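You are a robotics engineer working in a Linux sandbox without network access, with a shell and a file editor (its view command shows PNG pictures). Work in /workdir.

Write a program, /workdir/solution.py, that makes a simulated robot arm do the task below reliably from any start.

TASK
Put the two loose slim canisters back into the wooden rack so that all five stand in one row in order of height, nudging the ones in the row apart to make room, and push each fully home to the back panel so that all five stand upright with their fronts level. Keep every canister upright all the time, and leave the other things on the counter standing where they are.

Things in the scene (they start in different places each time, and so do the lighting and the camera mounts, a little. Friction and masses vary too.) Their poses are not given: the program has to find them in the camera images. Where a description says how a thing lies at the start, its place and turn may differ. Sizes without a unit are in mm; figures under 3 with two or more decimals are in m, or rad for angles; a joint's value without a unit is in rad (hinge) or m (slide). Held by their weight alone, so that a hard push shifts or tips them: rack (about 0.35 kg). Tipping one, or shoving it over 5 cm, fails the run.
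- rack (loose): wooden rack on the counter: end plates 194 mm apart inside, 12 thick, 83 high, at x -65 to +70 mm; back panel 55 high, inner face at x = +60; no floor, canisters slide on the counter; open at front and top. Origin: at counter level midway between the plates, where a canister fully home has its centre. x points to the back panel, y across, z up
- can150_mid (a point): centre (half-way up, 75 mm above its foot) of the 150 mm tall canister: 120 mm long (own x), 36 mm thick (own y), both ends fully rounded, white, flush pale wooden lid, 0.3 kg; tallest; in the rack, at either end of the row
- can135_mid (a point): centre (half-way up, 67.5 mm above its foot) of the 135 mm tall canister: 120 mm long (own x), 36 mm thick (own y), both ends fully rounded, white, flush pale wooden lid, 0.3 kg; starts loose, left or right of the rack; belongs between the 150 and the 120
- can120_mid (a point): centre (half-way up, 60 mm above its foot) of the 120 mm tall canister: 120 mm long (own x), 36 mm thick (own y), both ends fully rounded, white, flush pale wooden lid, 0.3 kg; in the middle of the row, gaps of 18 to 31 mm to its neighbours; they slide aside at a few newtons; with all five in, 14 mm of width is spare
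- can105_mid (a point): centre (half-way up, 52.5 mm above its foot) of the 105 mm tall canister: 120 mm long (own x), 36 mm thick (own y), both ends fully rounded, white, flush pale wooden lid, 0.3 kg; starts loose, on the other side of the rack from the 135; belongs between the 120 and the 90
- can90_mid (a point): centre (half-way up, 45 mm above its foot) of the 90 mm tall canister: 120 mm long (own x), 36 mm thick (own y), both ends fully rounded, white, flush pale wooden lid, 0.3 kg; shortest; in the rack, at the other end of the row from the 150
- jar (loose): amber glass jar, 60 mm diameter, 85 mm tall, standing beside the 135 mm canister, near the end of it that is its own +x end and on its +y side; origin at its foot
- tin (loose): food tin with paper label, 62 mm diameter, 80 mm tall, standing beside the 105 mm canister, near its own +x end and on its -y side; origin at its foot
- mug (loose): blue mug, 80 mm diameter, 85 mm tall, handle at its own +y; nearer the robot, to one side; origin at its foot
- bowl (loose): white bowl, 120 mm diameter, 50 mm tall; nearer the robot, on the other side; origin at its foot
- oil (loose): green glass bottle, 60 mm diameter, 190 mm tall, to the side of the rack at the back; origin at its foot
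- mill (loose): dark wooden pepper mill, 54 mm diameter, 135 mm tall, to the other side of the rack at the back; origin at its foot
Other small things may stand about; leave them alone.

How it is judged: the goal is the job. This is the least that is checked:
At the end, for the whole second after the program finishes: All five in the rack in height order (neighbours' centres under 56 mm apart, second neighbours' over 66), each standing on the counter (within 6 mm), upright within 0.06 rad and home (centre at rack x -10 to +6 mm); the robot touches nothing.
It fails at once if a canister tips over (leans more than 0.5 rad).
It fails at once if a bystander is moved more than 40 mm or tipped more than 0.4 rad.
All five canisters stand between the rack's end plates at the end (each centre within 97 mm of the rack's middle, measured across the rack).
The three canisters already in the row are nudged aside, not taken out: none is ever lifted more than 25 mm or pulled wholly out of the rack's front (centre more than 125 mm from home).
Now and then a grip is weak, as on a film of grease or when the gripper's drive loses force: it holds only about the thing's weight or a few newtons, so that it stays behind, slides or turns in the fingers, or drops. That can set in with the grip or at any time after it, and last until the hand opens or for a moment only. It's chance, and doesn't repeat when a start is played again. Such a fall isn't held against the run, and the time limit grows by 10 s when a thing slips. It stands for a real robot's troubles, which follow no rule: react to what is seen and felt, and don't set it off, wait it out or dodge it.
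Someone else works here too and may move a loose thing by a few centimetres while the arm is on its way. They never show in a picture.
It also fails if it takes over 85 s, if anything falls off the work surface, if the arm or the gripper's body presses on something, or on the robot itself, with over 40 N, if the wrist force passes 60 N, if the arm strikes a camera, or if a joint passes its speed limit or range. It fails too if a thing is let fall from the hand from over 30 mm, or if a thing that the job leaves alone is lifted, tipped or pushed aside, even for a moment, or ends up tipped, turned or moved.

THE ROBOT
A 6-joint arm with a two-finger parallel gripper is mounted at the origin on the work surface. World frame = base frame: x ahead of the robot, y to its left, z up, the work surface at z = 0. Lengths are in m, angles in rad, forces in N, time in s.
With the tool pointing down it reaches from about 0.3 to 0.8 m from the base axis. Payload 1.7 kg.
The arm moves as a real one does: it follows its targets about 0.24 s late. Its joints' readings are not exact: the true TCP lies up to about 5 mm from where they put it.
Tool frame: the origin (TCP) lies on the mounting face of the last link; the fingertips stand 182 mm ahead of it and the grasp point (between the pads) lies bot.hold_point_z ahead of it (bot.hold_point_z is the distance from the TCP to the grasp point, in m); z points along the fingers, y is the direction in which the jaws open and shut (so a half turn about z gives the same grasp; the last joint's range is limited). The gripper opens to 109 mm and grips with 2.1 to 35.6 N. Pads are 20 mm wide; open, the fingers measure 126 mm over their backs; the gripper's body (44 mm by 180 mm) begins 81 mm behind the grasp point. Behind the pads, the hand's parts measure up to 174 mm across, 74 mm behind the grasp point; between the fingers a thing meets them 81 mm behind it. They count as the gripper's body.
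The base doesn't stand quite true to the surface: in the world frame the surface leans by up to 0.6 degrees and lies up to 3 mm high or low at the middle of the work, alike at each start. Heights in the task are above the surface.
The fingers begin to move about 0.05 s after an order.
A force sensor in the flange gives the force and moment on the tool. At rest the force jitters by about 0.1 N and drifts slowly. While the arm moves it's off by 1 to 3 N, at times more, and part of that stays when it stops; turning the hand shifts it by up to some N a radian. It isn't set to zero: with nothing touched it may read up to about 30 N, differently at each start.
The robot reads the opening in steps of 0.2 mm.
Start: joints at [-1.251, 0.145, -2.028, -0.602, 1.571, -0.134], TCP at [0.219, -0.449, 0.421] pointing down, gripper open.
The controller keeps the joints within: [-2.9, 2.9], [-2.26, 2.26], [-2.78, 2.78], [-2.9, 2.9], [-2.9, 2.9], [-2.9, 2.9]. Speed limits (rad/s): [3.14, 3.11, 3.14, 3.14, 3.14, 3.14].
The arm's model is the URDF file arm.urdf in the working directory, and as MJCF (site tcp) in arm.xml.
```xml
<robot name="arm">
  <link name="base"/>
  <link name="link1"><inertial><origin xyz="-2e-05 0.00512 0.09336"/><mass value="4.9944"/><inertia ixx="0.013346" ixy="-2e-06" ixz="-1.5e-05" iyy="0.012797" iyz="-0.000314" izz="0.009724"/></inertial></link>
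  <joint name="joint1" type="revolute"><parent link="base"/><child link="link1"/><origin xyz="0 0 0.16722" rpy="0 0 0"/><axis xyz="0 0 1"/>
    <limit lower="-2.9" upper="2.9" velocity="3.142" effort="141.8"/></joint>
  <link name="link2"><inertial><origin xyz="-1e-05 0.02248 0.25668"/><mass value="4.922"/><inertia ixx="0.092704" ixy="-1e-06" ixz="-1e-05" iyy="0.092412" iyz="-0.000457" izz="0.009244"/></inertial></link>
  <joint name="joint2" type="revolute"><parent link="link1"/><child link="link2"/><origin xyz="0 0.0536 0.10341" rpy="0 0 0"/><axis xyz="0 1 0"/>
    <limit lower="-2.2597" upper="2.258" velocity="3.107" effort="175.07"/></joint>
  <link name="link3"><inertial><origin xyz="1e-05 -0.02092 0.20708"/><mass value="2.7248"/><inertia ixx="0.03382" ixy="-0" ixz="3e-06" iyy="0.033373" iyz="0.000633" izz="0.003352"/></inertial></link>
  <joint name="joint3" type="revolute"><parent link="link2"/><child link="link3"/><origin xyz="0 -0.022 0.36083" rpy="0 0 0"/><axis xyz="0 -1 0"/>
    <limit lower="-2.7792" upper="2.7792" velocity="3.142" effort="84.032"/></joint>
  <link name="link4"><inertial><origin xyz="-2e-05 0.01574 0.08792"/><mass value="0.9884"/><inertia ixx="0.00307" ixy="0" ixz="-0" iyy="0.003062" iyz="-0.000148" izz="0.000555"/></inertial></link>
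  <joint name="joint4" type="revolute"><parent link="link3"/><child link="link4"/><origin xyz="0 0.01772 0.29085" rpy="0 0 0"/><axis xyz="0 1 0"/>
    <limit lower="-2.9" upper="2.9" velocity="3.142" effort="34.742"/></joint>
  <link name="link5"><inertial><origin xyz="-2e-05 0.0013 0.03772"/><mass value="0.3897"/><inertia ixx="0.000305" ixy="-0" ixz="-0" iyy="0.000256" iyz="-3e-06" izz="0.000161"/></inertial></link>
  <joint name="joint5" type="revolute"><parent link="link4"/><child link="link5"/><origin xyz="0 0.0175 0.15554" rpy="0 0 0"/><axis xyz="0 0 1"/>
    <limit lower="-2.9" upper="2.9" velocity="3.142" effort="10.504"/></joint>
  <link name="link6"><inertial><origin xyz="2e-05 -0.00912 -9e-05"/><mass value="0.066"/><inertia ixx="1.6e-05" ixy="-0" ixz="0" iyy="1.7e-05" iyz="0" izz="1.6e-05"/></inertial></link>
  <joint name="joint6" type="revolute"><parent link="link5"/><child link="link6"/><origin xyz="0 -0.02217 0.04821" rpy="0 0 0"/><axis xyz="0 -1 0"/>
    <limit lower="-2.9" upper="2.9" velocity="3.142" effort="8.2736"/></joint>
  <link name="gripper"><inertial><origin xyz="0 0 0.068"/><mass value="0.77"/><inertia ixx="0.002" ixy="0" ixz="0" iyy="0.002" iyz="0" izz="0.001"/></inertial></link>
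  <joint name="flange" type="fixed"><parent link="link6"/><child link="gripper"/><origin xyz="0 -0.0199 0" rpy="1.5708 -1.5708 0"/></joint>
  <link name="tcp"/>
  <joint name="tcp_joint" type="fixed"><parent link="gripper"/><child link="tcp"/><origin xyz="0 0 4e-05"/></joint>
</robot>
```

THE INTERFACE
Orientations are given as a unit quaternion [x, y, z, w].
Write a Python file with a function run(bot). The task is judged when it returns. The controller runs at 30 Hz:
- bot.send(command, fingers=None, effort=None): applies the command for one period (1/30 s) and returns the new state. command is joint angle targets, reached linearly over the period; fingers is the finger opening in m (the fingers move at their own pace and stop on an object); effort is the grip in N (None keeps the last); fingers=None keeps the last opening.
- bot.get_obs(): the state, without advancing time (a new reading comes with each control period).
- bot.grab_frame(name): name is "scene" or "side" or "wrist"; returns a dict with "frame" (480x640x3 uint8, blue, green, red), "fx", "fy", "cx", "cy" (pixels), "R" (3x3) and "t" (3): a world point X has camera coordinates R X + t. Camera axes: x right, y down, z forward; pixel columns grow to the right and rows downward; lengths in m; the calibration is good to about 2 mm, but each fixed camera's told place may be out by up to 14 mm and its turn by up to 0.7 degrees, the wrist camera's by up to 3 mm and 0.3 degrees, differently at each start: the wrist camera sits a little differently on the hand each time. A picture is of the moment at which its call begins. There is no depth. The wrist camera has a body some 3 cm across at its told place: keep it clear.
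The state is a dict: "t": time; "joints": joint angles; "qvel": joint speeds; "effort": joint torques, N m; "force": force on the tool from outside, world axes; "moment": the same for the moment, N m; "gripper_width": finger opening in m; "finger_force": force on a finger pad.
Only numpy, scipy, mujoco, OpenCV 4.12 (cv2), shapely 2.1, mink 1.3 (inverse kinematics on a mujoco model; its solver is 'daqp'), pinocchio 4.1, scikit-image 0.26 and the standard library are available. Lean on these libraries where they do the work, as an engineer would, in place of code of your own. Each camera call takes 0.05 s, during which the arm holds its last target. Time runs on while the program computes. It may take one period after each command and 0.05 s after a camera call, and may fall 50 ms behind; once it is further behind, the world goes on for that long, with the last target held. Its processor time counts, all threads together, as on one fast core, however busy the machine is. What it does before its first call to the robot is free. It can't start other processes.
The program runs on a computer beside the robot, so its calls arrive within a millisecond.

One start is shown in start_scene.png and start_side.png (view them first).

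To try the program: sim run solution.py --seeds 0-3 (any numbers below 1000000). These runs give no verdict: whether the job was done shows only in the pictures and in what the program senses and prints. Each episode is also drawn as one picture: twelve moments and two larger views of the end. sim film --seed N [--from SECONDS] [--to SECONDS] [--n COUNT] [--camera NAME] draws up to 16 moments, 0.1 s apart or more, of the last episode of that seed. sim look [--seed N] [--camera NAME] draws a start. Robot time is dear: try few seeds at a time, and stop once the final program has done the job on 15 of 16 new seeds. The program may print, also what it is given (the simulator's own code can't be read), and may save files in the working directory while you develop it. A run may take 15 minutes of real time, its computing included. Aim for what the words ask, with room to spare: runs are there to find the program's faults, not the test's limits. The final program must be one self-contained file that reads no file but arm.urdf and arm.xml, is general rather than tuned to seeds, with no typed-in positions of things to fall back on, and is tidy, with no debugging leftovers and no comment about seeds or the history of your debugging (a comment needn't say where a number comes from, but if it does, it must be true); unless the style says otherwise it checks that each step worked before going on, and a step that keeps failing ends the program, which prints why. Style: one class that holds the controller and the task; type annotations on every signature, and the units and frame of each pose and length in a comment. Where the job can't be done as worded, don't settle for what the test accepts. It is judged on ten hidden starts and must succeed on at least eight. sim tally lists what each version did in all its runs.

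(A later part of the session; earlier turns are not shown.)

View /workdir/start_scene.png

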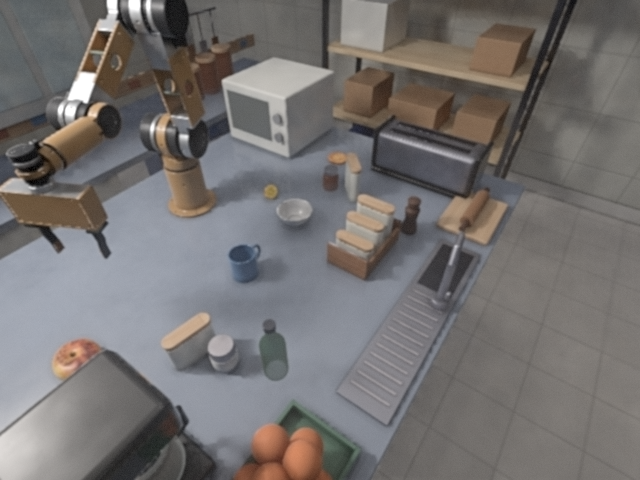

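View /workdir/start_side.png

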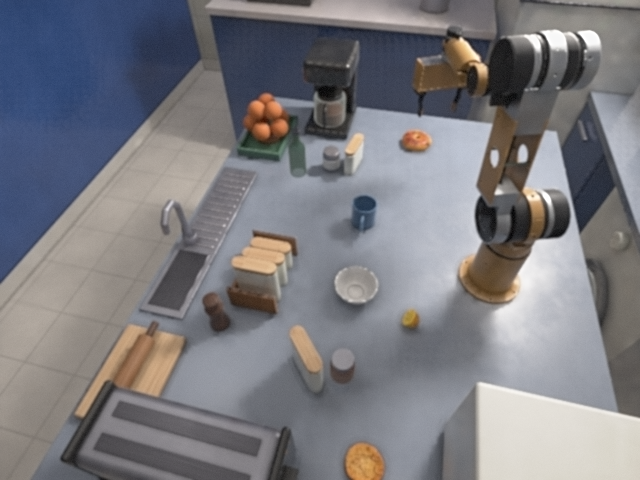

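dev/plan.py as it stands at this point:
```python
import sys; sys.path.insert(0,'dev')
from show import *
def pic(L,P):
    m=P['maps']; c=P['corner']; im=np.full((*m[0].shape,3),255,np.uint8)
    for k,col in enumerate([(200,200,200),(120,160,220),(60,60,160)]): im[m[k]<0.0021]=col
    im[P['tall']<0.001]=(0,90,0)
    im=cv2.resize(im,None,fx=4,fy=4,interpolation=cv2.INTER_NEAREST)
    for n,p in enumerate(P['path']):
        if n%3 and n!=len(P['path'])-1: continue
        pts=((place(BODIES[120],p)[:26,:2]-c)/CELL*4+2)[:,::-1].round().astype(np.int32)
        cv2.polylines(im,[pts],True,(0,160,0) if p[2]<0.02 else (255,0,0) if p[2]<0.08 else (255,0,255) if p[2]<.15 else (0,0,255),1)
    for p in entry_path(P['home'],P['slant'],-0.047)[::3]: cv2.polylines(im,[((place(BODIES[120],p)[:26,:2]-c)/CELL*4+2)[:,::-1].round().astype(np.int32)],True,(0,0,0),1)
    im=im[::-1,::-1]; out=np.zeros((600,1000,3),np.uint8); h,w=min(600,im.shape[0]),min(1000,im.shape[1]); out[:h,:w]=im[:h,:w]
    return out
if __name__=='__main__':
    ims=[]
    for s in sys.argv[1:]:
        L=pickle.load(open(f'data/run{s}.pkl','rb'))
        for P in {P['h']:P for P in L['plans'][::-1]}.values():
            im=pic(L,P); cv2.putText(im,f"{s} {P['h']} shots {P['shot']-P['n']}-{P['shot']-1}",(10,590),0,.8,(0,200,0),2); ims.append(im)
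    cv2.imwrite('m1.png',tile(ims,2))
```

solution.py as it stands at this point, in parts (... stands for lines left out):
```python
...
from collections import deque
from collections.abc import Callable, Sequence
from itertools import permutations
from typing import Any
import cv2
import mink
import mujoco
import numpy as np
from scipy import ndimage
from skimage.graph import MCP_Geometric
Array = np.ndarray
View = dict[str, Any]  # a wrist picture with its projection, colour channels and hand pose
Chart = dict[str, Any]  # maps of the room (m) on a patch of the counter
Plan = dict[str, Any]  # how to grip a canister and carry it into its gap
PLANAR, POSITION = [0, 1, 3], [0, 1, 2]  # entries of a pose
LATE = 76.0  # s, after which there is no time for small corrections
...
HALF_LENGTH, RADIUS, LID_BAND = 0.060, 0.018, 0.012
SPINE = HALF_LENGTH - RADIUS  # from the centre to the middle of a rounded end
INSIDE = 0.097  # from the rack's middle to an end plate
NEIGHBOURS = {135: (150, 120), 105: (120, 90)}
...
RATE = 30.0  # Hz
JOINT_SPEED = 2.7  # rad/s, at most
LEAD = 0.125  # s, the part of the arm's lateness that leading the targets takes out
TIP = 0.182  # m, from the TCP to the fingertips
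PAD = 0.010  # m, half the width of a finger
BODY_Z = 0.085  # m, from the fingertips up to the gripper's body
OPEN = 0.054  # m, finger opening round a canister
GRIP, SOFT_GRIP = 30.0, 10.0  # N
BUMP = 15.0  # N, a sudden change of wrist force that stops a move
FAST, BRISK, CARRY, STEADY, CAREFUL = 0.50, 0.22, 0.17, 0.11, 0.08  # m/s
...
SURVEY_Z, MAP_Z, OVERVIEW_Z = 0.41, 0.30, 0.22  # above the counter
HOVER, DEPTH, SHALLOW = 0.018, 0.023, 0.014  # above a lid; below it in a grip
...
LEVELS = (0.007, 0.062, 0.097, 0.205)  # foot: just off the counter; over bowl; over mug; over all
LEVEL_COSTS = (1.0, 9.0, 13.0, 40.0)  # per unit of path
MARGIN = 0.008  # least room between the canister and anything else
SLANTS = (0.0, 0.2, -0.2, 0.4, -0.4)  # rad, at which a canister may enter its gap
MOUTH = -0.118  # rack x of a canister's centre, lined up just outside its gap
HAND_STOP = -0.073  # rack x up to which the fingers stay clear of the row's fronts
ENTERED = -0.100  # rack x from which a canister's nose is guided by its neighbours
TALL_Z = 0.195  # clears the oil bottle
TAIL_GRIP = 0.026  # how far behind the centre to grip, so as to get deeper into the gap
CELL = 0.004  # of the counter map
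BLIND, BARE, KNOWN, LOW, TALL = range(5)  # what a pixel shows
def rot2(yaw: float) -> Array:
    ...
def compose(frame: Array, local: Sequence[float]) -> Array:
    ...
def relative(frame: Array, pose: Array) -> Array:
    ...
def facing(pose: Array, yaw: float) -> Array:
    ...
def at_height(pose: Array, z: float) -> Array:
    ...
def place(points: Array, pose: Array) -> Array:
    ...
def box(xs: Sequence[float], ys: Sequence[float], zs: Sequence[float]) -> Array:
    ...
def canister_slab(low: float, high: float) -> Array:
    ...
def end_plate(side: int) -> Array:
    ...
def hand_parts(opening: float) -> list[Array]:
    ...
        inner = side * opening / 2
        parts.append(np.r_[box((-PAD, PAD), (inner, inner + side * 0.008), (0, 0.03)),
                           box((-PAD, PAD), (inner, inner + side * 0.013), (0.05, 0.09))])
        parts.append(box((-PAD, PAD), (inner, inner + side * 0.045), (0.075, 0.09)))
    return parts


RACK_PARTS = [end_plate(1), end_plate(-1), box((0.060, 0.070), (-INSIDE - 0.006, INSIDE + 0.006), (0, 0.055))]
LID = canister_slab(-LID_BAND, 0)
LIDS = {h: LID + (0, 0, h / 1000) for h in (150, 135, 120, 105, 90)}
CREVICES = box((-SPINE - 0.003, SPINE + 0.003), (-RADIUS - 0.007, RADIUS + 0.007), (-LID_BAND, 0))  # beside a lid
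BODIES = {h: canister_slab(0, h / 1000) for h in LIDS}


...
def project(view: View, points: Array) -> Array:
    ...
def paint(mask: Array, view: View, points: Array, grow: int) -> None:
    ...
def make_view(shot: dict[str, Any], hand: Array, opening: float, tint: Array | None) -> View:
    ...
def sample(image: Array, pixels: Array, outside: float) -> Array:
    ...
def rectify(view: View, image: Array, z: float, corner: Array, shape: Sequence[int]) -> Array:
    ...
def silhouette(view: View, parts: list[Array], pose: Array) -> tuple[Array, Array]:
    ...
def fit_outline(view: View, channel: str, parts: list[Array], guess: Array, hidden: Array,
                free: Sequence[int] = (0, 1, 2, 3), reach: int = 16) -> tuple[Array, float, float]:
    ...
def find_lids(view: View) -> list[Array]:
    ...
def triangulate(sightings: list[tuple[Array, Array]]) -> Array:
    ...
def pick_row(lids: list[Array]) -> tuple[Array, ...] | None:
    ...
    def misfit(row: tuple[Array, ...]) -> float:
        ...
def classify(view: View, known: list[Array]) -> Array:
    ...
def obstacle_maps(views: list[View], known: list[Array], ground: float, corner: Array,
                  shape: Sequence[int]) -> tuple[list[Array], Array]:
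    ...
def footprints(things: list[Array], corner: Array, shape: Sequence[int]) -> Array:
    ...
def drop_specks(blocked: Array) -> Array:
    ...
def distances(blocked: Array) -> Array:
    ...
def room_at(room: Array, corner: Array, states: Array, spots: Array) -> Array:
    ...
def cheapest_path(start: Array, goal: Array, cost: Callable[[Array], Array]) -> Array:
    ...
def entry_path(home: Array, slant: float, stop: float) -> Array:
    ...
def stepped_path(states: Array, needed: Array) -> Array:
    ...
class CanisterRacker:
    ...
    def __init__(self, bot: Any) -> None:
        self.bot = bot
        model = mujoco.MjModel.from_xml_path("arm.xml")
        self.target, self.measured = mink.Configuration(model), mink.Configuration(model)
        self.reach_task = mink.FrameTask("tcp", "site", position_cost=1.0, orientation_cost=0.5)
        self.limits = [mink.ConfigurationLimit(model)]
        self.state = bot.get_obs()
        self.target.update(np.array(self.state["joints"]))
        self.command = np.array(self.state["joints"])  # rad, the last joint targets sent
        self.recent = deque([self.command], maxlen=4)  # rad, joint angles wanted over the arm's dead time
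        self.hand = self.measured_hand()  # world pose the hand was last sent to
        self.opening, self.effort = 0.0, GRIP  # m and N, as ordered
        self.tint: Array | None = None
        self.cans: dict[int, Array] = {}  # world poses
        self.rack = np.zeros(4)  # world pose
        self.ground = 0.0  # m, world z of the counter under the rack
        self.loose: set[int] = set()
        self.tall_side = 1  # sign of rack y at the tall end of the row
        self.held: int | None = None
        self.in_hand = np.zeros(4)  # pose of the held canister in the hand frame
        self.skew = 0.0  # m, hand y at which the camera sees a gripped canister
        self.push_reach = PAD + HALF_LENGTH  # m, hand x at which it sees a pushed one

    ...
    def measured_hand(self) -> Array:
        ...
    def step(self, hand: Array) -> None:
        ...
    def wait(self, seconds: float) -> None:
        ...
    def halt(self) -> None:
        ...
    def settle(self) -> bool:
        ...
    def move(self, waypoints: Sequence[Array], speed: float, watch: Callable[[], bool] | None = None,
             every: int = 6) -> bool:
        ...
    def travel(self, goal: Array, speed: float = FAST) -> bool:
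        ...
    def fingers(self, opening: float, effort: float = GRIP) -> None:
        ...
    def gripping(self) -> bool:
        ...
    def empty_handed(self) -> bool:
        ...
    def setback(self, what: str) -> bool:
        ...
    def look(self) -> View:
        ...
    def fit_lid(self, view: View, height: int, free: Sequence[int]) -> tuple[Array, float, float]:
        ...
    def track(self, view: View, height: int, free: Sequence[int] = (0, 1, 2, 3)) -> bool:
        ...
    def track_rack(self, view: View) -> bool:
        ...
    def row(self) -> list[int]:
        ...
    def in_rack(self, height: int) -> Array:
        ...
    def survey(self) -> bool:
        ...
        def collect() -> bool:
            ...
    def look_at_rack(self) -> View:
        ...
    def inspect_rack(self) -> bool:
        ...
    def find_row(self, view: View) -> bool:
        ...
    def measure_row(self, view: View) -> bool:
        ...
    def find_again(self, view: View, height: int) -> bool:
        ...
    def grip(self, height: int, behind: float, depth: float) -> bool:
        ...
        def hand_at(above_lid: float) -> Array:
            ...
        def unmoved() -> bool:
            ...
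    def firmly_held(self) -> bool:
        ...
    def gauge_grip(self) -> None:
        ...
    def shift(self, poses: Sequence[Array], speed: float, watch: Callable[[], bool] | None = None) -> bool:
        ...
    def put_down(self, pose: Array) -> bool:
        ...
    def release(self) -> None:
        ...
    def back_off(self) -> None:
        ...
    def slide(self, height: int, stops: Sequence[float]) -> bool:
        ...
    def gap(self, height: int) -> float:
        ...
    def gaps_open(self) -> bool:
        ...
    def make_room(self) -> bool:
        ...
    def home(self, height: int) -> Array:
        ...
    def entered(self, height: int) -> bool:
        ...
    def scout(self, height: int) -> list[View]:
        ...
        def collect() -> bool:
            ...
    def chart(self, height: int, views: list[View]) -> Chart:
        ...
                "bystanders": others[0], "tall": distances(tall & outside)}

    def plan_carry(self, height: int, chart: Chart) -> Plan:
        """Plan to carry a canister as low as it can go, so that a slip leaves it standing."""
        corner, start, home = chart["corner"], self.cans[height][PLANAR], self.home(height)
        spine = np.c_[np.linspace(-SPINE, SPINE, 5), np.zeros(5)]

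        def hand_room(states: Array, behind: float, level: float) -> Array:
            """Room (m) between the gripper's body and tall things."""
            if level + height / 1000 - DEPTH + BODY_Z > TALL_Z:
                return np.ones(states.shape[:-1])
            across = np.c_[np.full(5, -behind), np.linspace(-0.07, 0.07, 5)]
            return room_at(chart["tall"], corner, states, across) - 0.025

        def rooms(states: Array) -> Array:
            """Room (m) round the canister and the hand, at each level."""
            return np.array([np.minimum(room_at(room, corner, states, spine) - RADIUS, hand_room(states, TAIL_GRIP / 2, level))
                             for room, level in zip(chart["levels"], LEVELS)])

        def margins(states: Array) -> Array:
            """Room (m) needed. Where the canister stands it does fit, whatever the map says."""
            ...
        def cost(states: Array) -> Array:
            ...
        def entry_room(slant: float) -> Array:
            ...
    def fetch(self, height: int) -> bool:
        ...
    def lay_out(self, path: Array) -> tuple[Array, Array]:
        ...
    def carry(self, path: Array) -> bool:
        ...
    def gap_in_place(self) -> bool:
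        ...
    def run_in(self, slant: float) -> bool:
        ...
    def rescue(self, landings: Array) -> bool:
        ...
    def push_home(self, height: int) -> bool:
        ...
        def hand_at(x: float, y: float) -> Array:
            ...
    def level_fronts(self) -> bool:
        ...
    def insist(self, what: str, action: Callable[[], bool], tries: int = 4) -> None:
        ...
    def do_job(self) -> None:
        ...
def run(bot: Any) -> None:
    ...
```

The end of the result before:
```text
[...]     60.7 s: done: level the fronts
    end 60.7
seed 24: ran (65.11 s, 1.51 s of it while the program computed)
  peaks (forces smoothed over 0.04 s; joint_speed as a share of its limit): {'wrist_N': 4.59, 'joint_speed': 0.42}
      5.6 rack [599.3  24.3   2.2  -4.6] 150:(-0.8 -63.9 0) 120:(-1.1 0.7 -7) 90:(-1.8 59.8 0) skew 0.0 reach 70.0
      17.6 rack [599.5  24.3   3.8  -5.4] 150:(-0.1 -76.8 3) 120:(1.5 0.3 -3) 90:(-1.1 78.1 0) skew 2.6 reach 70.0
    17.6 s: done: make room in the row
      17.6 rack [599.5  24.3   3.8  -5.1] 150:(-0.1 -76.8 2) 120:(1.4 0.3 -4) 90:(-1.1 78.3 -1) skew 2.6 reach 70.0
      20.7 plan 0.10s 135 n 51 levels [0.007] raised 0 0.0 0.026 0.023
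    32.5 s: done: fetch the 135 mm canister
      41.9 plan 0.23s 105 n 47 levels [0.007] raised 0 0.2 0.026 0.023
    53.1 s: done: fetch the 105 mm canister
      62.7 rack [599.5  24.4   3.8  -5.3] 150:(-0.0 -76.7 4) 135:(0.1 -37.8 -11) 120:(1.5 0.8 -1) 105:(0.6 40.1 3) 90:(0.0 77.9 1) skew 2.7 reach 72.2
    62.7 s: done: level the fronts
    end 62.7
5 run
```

```bash
cd /workdir && python - <<'EOF'
import pickle,numpy as np
np.set_printoptions(precision=3,suppress=True,linewidth=160)
for s in [8,11,16,20,24,14,9]:
    g=np.array(pickle.load(open(f'/workdir/data/run{s}.pkl','rb'))['log']); r=np.hypot(g[:,1],g[:,2])
    print(s,'minq3 %.4f'%g[:,7].min(),'min r %.3f'%r.min())
    i=np.where(g[:,7]<-2.6)[0]
    for k in i[::10]: print('   ',g[k,0].round(1),'r %.3f z %.3f'%(r[k],g[k,3]),g[k,5:11],g[k,16])
EOF
python dev/plan.py 8 11 16 17 21 24
```

View /workdir/m1.png

```text
8 minq3 -2.7784 min r 0.251
    23.9 r 0.365 z 0.124 [-0.948  0.207 -2.609 -1.242  1.571 -0.39 ] 135.0
    24.4 r 0.315 z 0.124 [-0.927  0.102 -2.76  -1.304  1.571 -0.337] 135.0
    24.8 r 0.281 z 0.124 [-0.808 -0.083 -2.777 -1.114  1.57  -0.22 ] 135.0
    25.2 r 0.257 z 0.124 [-0.637 -0.31  -2.778 -0.875  1.57  -0.064] 135.0
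    25.6 r 0.254 z 0.124 [-0.483 -0.406 -2.778 -0.774  1.57  -0.207] 135.0
    26.0 r 0.283 z 0.124 [-0.36  -0.226 -2.778 -0.962  1.57  -0.394] 135.0
    26.4 r 0.334 z 0.124 [-0.233  0.103 -2.778 -1.312  1.57  -0.339] 135.0
    26.9 r 0.384 z 0.130 [-0.197  0.196 -2.606 -1.236  1.57  -0.181] 135.0
11 minq3 -2.7759 min r 0.324
    47.2 r 0.386 z 0.100 [-0.919  0.394 -2.604 -1.422  1.571  0.233] 105.0
    48.0 r 0.356 z 0.144 [-0.846  0.068 -2.62  -1.114  1.571  0.623] 105.0
    48.5 r 0.332 z 0.144 [-0.753  0.005 -2.695 -1.129  1.571  1.107] 105.0
    48.9 r 0.325 z 0.140 [-0.667 -0.023 -2.73  -1.141  1.571  1.57 ] 105.0
    49.3 r 0.325 z 0.094 [-0.642  0.229 -2.771 -1.436  1.571  1.683] 105.0
    49.7 r 0.341 z 0.088 [-0.542  0.38  -2.776 -1.59   1.571  2.001] 105.0
    50.1 r 0.367 z 0.088 [-0.402  0.395 -2.699 -1.53   1.571  1.895] 105.0
    50.5 r 0.388 z 0.088 [-0.34   0.404 -2.635 -1.474  1.571  1.617] 105.0
16 minq3 -2.7781 min r 0.286
    35.2 r 0.378 z 0.094 [-0.854  0.381 -2.603 -1.41   1.571 -0.407] 105.0
    35.5 r 0.324 z 0.094 [-0.896  0.351 -2.755 -1.547  1.571 -0.499] 105.0
    36.0 r 0.296 z 0.094 [-0.886  0.197 -2.777 -1.392  1.571 -0.827] 105.0
    36.4 r 0.286 z 0.094 [-0.829  0.122 -2.778 -1.308  1.57  -1.156] 105.0
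    36.8 r 0.296 z 0.094 [-0.672  0.134 -2.778 -1.321  1.57  -1.222] 105.0
    37.2 r 0.324 z 0.094 [-0.492  0.275 -2.778 -1.474  1.571 -0.852] 105.0
    37.6 r 0.369 z 0.093 [-0.394  0.365 -2.717 -1.515  1.571 -0.369] 105.0
20 minq3 -2.5134 min r 0.372
24 minq3 -2.5026 min r 0.388
14 minq3 -2.4524 min r 0.384
9 minq3 -2.4820 min r 0.378
```

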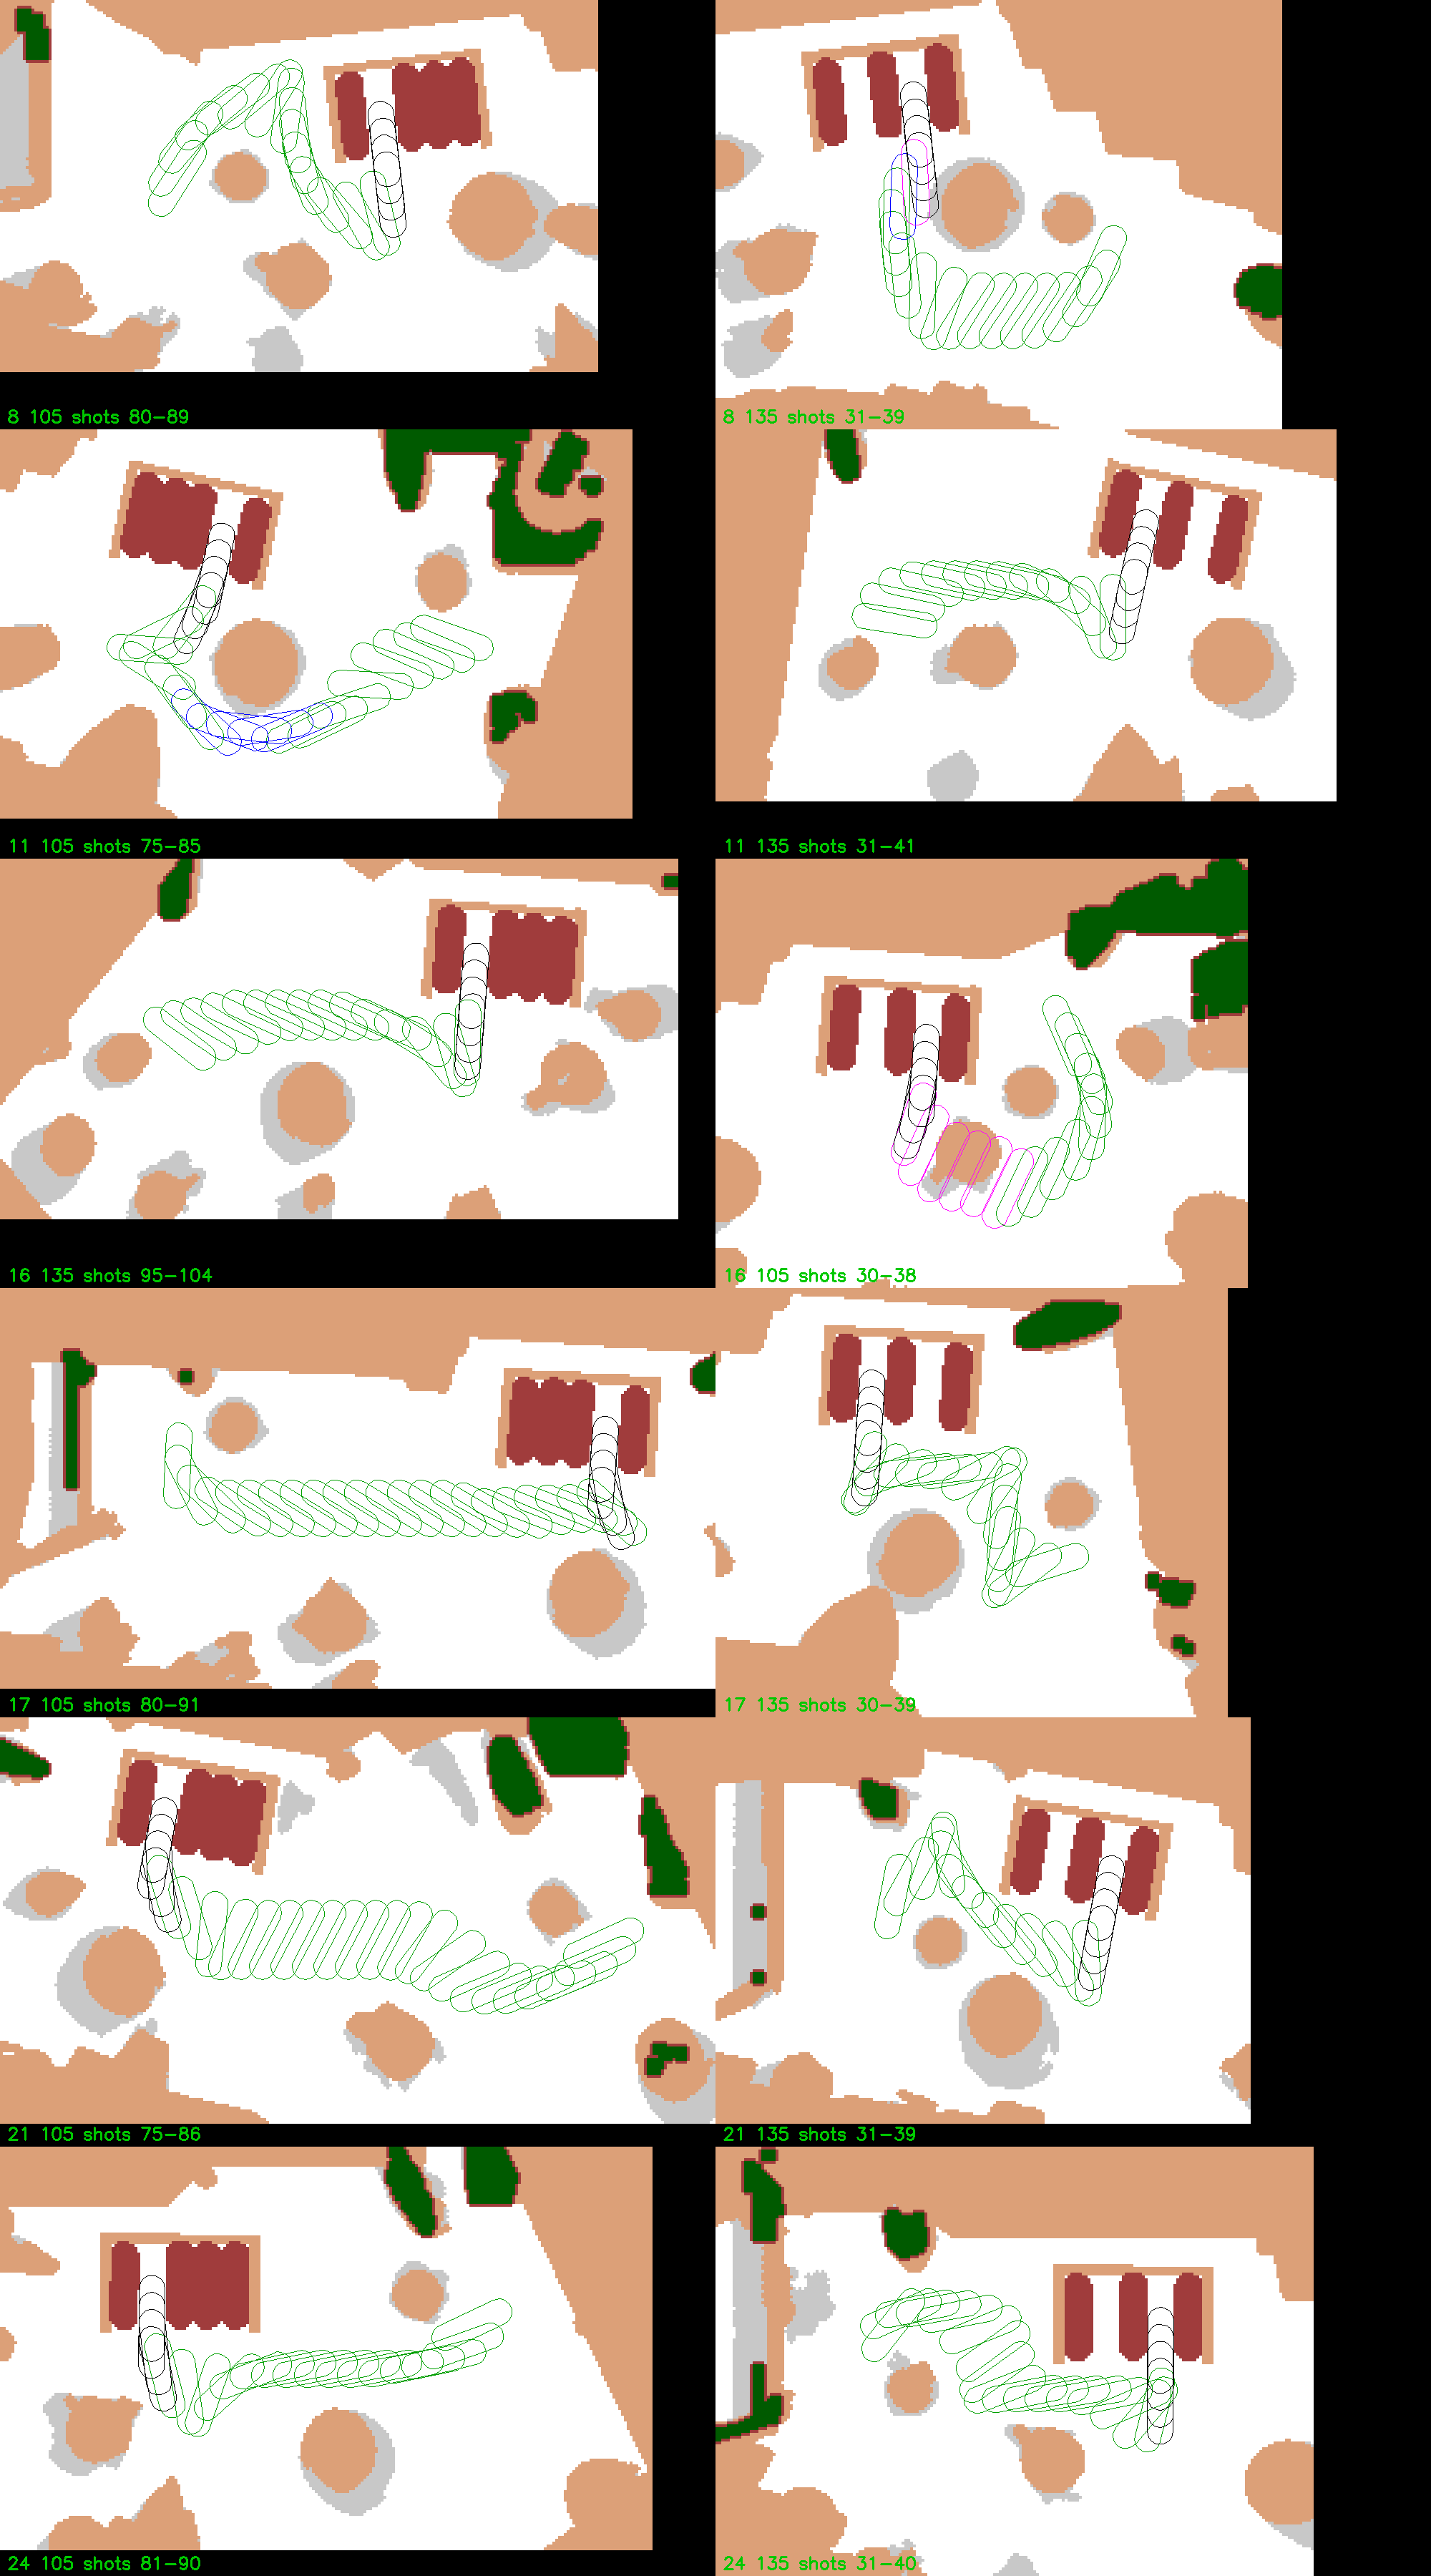

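```bash
cd /workdir && cat > /tmp/e9.py <<'EOF'
exec(open('dev/ed.py').read())
rep("""RACK_PARTS = [""","""def within_reach(spots: Array, z: float) -> Array:
    \"\"\"Whether the fingertips can stand at world `spots` (... x 2) and height z without folding the elbow too far.\"\"\"
    outward = np.sqrt(np.maximum((spots ** 2).sum(axis=-1) - 0.067 ** 2, 0)) - 0.204  # shoulder to wrist, by the URDF
    return (outward > 0.04) & (np.hypot(outward, z - 0.047) > 0.156)


RACK_PARTS = [""")
rep("self.limits = [mink.ConfigurationLimit(model)]","self.limits = [mink.ConfigurationLimit(model, min_distance_from_limits=0.04)]")
between("        def hand_room(","        def rooms(",'''        def hand_room(states: Array, behind: float, level: float) -> Array:
            """Room (m) between the gripper's body and tall things; none where the arm cannot go."""
            tips_z = level + height / 1000 - DEPTH
            across = np.c_[np.full(5, -behind), np.linspace(-0.07, 0.07, 5)]
            room = room_at(chart["tall"], corner, states, across) - 0.025 if tips_z + BODY_Z < TALL_Z else 1.0
            tails = states[..., :2] - TAIL_GRIP * np.stack([np.cos(states[..., 2]), np.sin(states[..., 2])], axis=-1)
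            return np.where(within_reach(tails, tips_z) & within_reach(states[..., :2], tips_z), room, -RADIUS)

''')
save()
EOF
python /tmp/e9.py; cat dev/plan.py; python - <<'EOF'
import sys; sys.path.insert(0,'/workdir')
from solution import *
class B:
    def get_obs(s): return {'joints':np.array([-1.251, 0.145, -2.028, -0.602, 1.571, -0.134])}
    def send(s,c,f,e): return {'joints':c}
for z in (.08,.1,.12,.15,.18,.22,.3):
    r=CanisterRacker(B())
    for x in np.linspace(.5,.2,301):
        if not within_reach(np.array([x,0]),z): break
        for _ in range(10 if x==.5 else 1): r.step(np.array([x,0,z,0]))
    print(z,round(x,3),r.target.q.round(2))
EOF
```

```bash
cd /workdir && ls -t pics | head -5
```

```text
import sys; sys.path.insert(0,'dev')
from show import *
def pic(L,P):
    m=P['maps']; c=P['corner']; im=np.full((*m[0].shape,3),255,np.uint8)
    for k,col in enumerate([(200,200,200),(120,160,220),(60,60,160)]): im[m[k]<0.0021]=col
    im[P['tall']<0.001]=(0,90,0)
    im=cv2.resize(im,None,fx=4,fy=4,interpolation=cv2.INTER_NEAREST)
    for n,p in enumerate(P['path']):
        if n%3 and n!=len(P['path'])-1: continue
        pts=((place(BODIES[120],p)[:26,:2]-c)/CELL*4+2)[:,::-1].round().astype(np.int32)
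        cv2.polylines(im,[pts],True,(0,160,0) if p[2]<0.02 else (255,0,0) if p[2]<0.08 else (255,0,255) if p[2]<.15 else (0,0,255),1)
    for p in entry_path(P['home'],P['slant'],-0.047)[::3]: cv2.polylines(im,[((place(BODIES[120],p)[:26,:2]-c)/CELL*4+2)[:,::-1].round().astype(np.int32)],True,(0,0,0),1)
    im=im[::-1,::-1]; out=np.zeros((600,1000,3),np.uint8); h,w=min(600,im.shape[0]),min(1000,im.shape[1]); out[:h,:w]=im[:h,:w]
    return out
if __name__=='__main__':
    ims=[]
    for s in sys.argv[1:]:
        L=pickle.load(open(f'data/run{s}.pkl','rb'))
        for P in {P['h']:P for P in L['plans'][::-1]}.values():
            im=pic(L,P); cv2.putText(im,f"{s} {P['h']} shots {P['shot']-P['n']}-{P['shot']-1}",(10,590),0,.8,(0,200,0),2); ims.append(im)
    cv2.imwrite('m1.png',tile(ims,2))
0.08 0.362 [-0.19  0.45 -2.71 -1.59  1.57 -0.19]
0.1 0.357 [-0.19  0.32 -2.7  -1.45  1.57 -0.19]
0.12 0.348 [-0.19  0.18 -2.7  -1.32  1.57 -0.19]
0.15 0.328 [-0.2  -0.05 -2.7  -1.08  1.57 -0.2 ]
0.18 0.293 [-0.23 -0.35 -2.7  -0.79  1.57 -0.23]
0.22 0.253 [-0.27 -0.69 -2.63 -0.37  1.57 -0.27]
0.3 0.253 [-0.27 -0.76 -2.36 -0.02  1.57 -0.27]
```

```text
film_50_24.png
film_50_23.png
film_50_21.png
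film_50_19.png
film_50_18.png
```

```bash
cd /workdir && cat > dev/replan.py <<'EOF'
import sys; sys.path.insert(0,'dev')
from plan import *
class B:
    def get_obs(s): return {'joints':np.zeros(6)}
ims=[]
for s in sys.argv[1:]:
    s,h=s.split(':'); L=pickle.load(open(f'data/run{s}.pkl','rb'))
    for P in L['plans']:
        if P['h']!=int(h): continue
        r=CanisterRacker(B()); r.cans,r.rack,r.ground=P['cans'],P['rack'],P['ground']
        p=r.plan_carry(P['h'],P['chart']); P.update(path=p['path'],slant=p['slant']); print(s,h,p['slant'],p['behind'],p['depth'],len(p['path']),(p['path'][:,2]>.02).sum(),p['path'][:,2].max())
        im=pic(L,P); cv2.putText(im,f"{s} {P['h']}",(10,590),0,.8,(0,200,0),2); ims.append(im)
cv2.imwrite('m1.png',tile(ims,2))
EOF
python dev/replan.py 8:135 11:105 16:105
```

View /workdir/m1.png

View /workdir/pics/film_50_18.png

```text
8 135 0.0 0.026 0.023 42 30 0.097
11 105 -0.2 0.0 0.023 43 19 0.097
16 105 -0.2 0.0 0.023 45 18 0.097
16 105 -0.2 0.0 0.023 21 18 0.097
```

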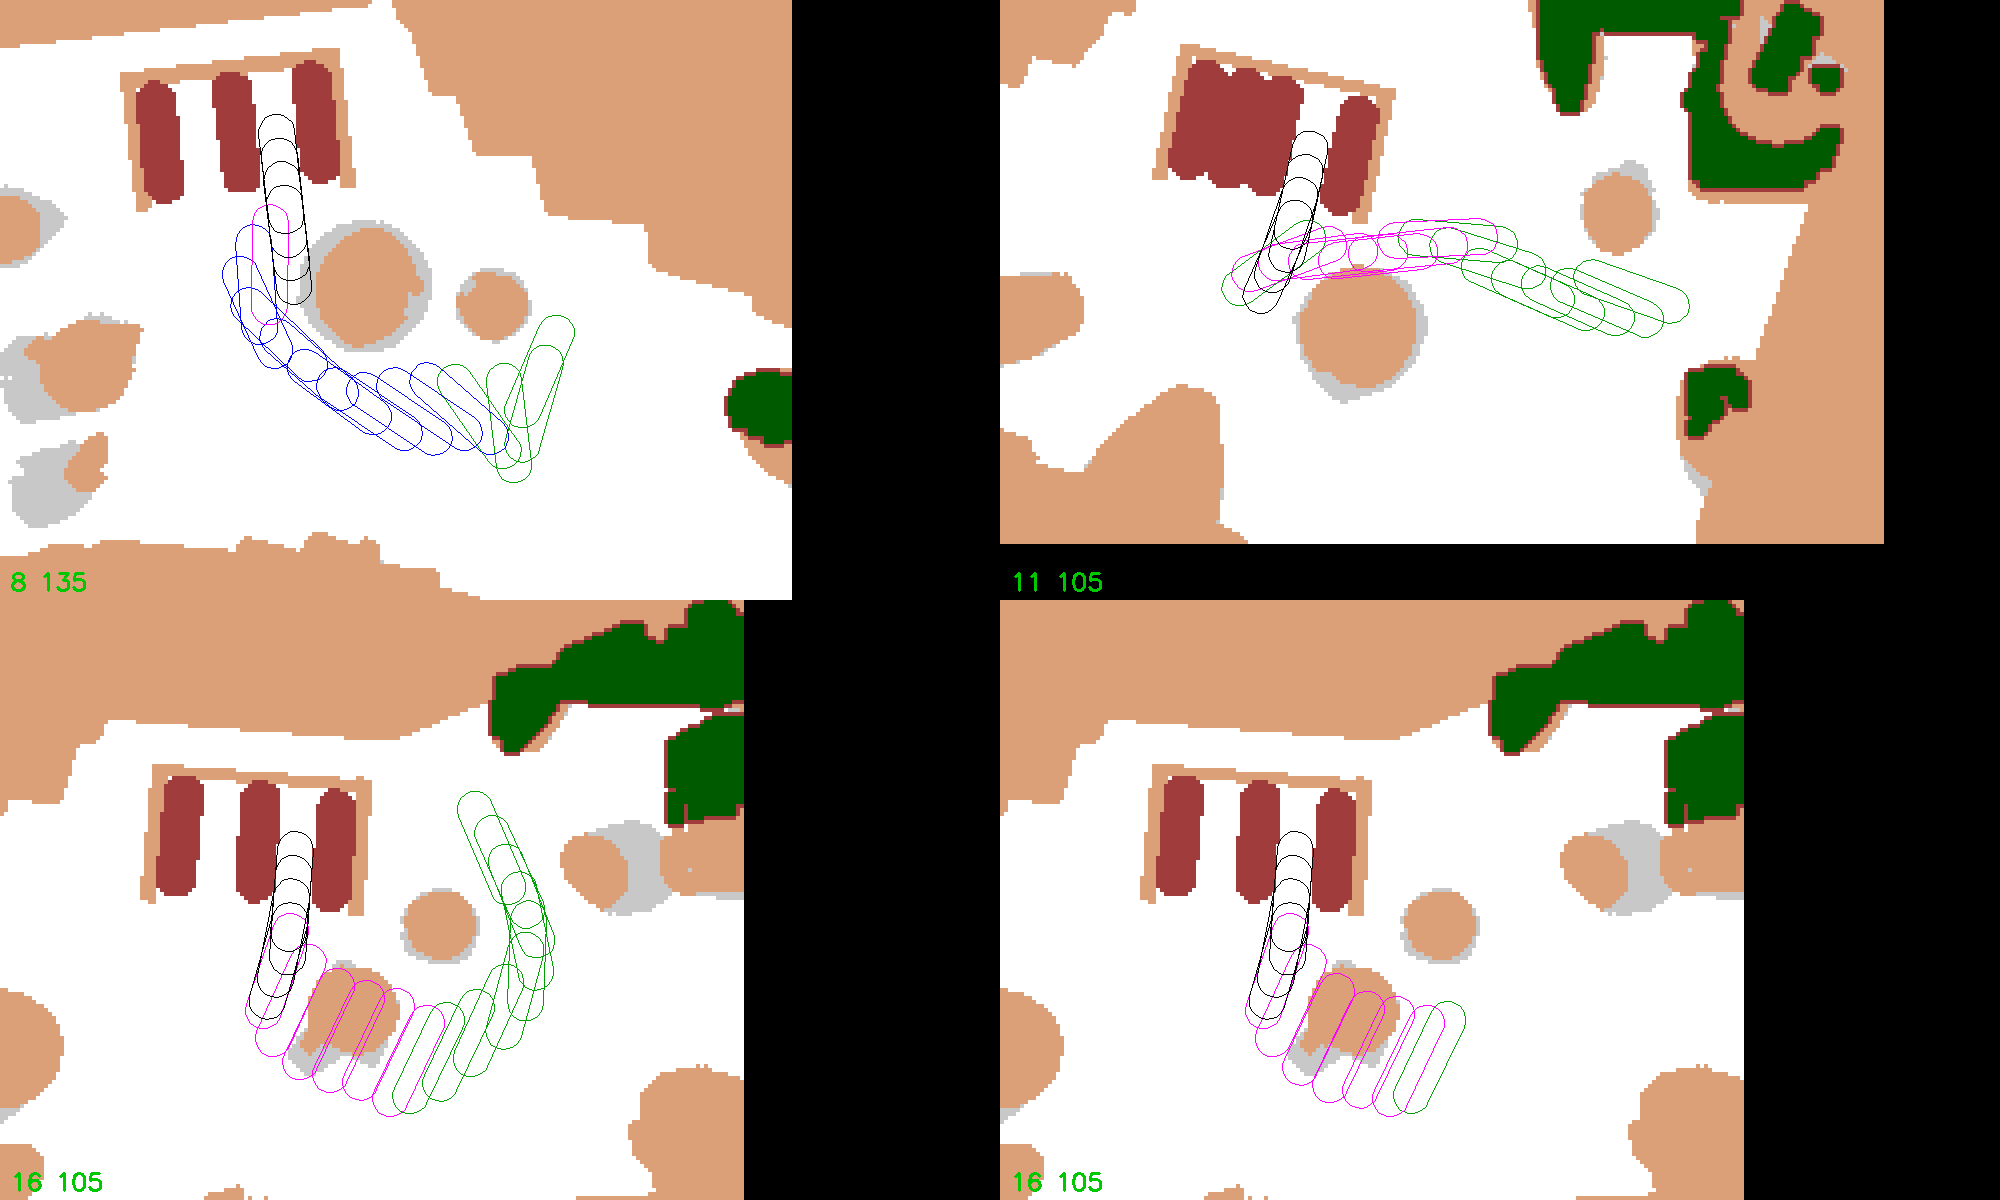

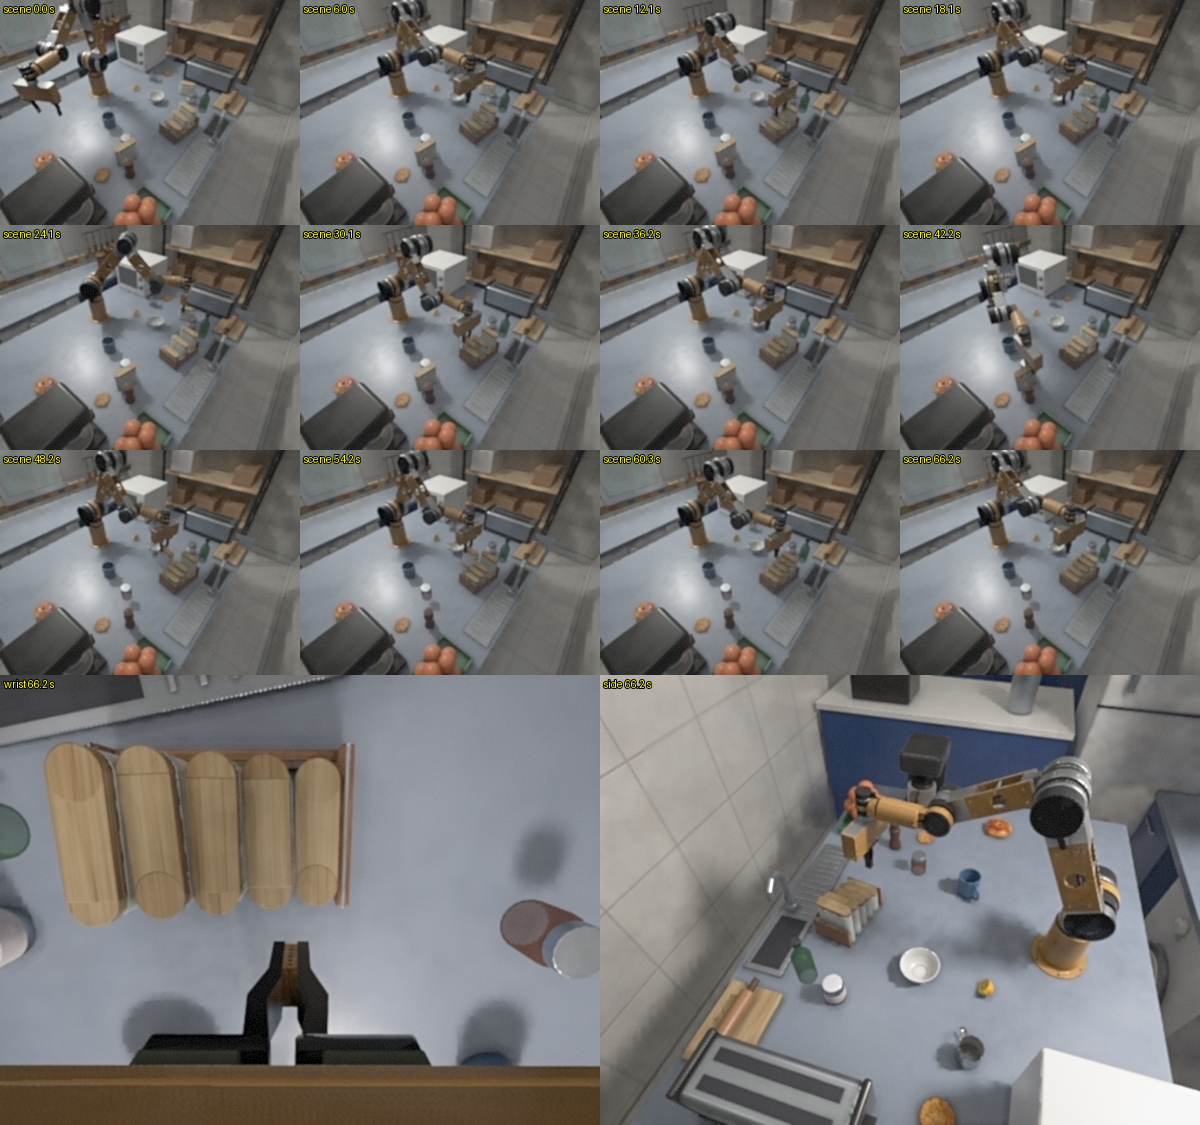

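```bash
cd /workdir && sim film --seed 24 --from 0 --to 17 --n 2 --camera side; python -c "
import cv2,glob,os
f=max(glob.glob('pics/*'),key=os.path.getmtime); print(f,cv2.imread(f).shape)"
```

```text
picture: /workdir/pics/part_1_24.png
pics/part_1_24.png (450, 1200, 3)
```

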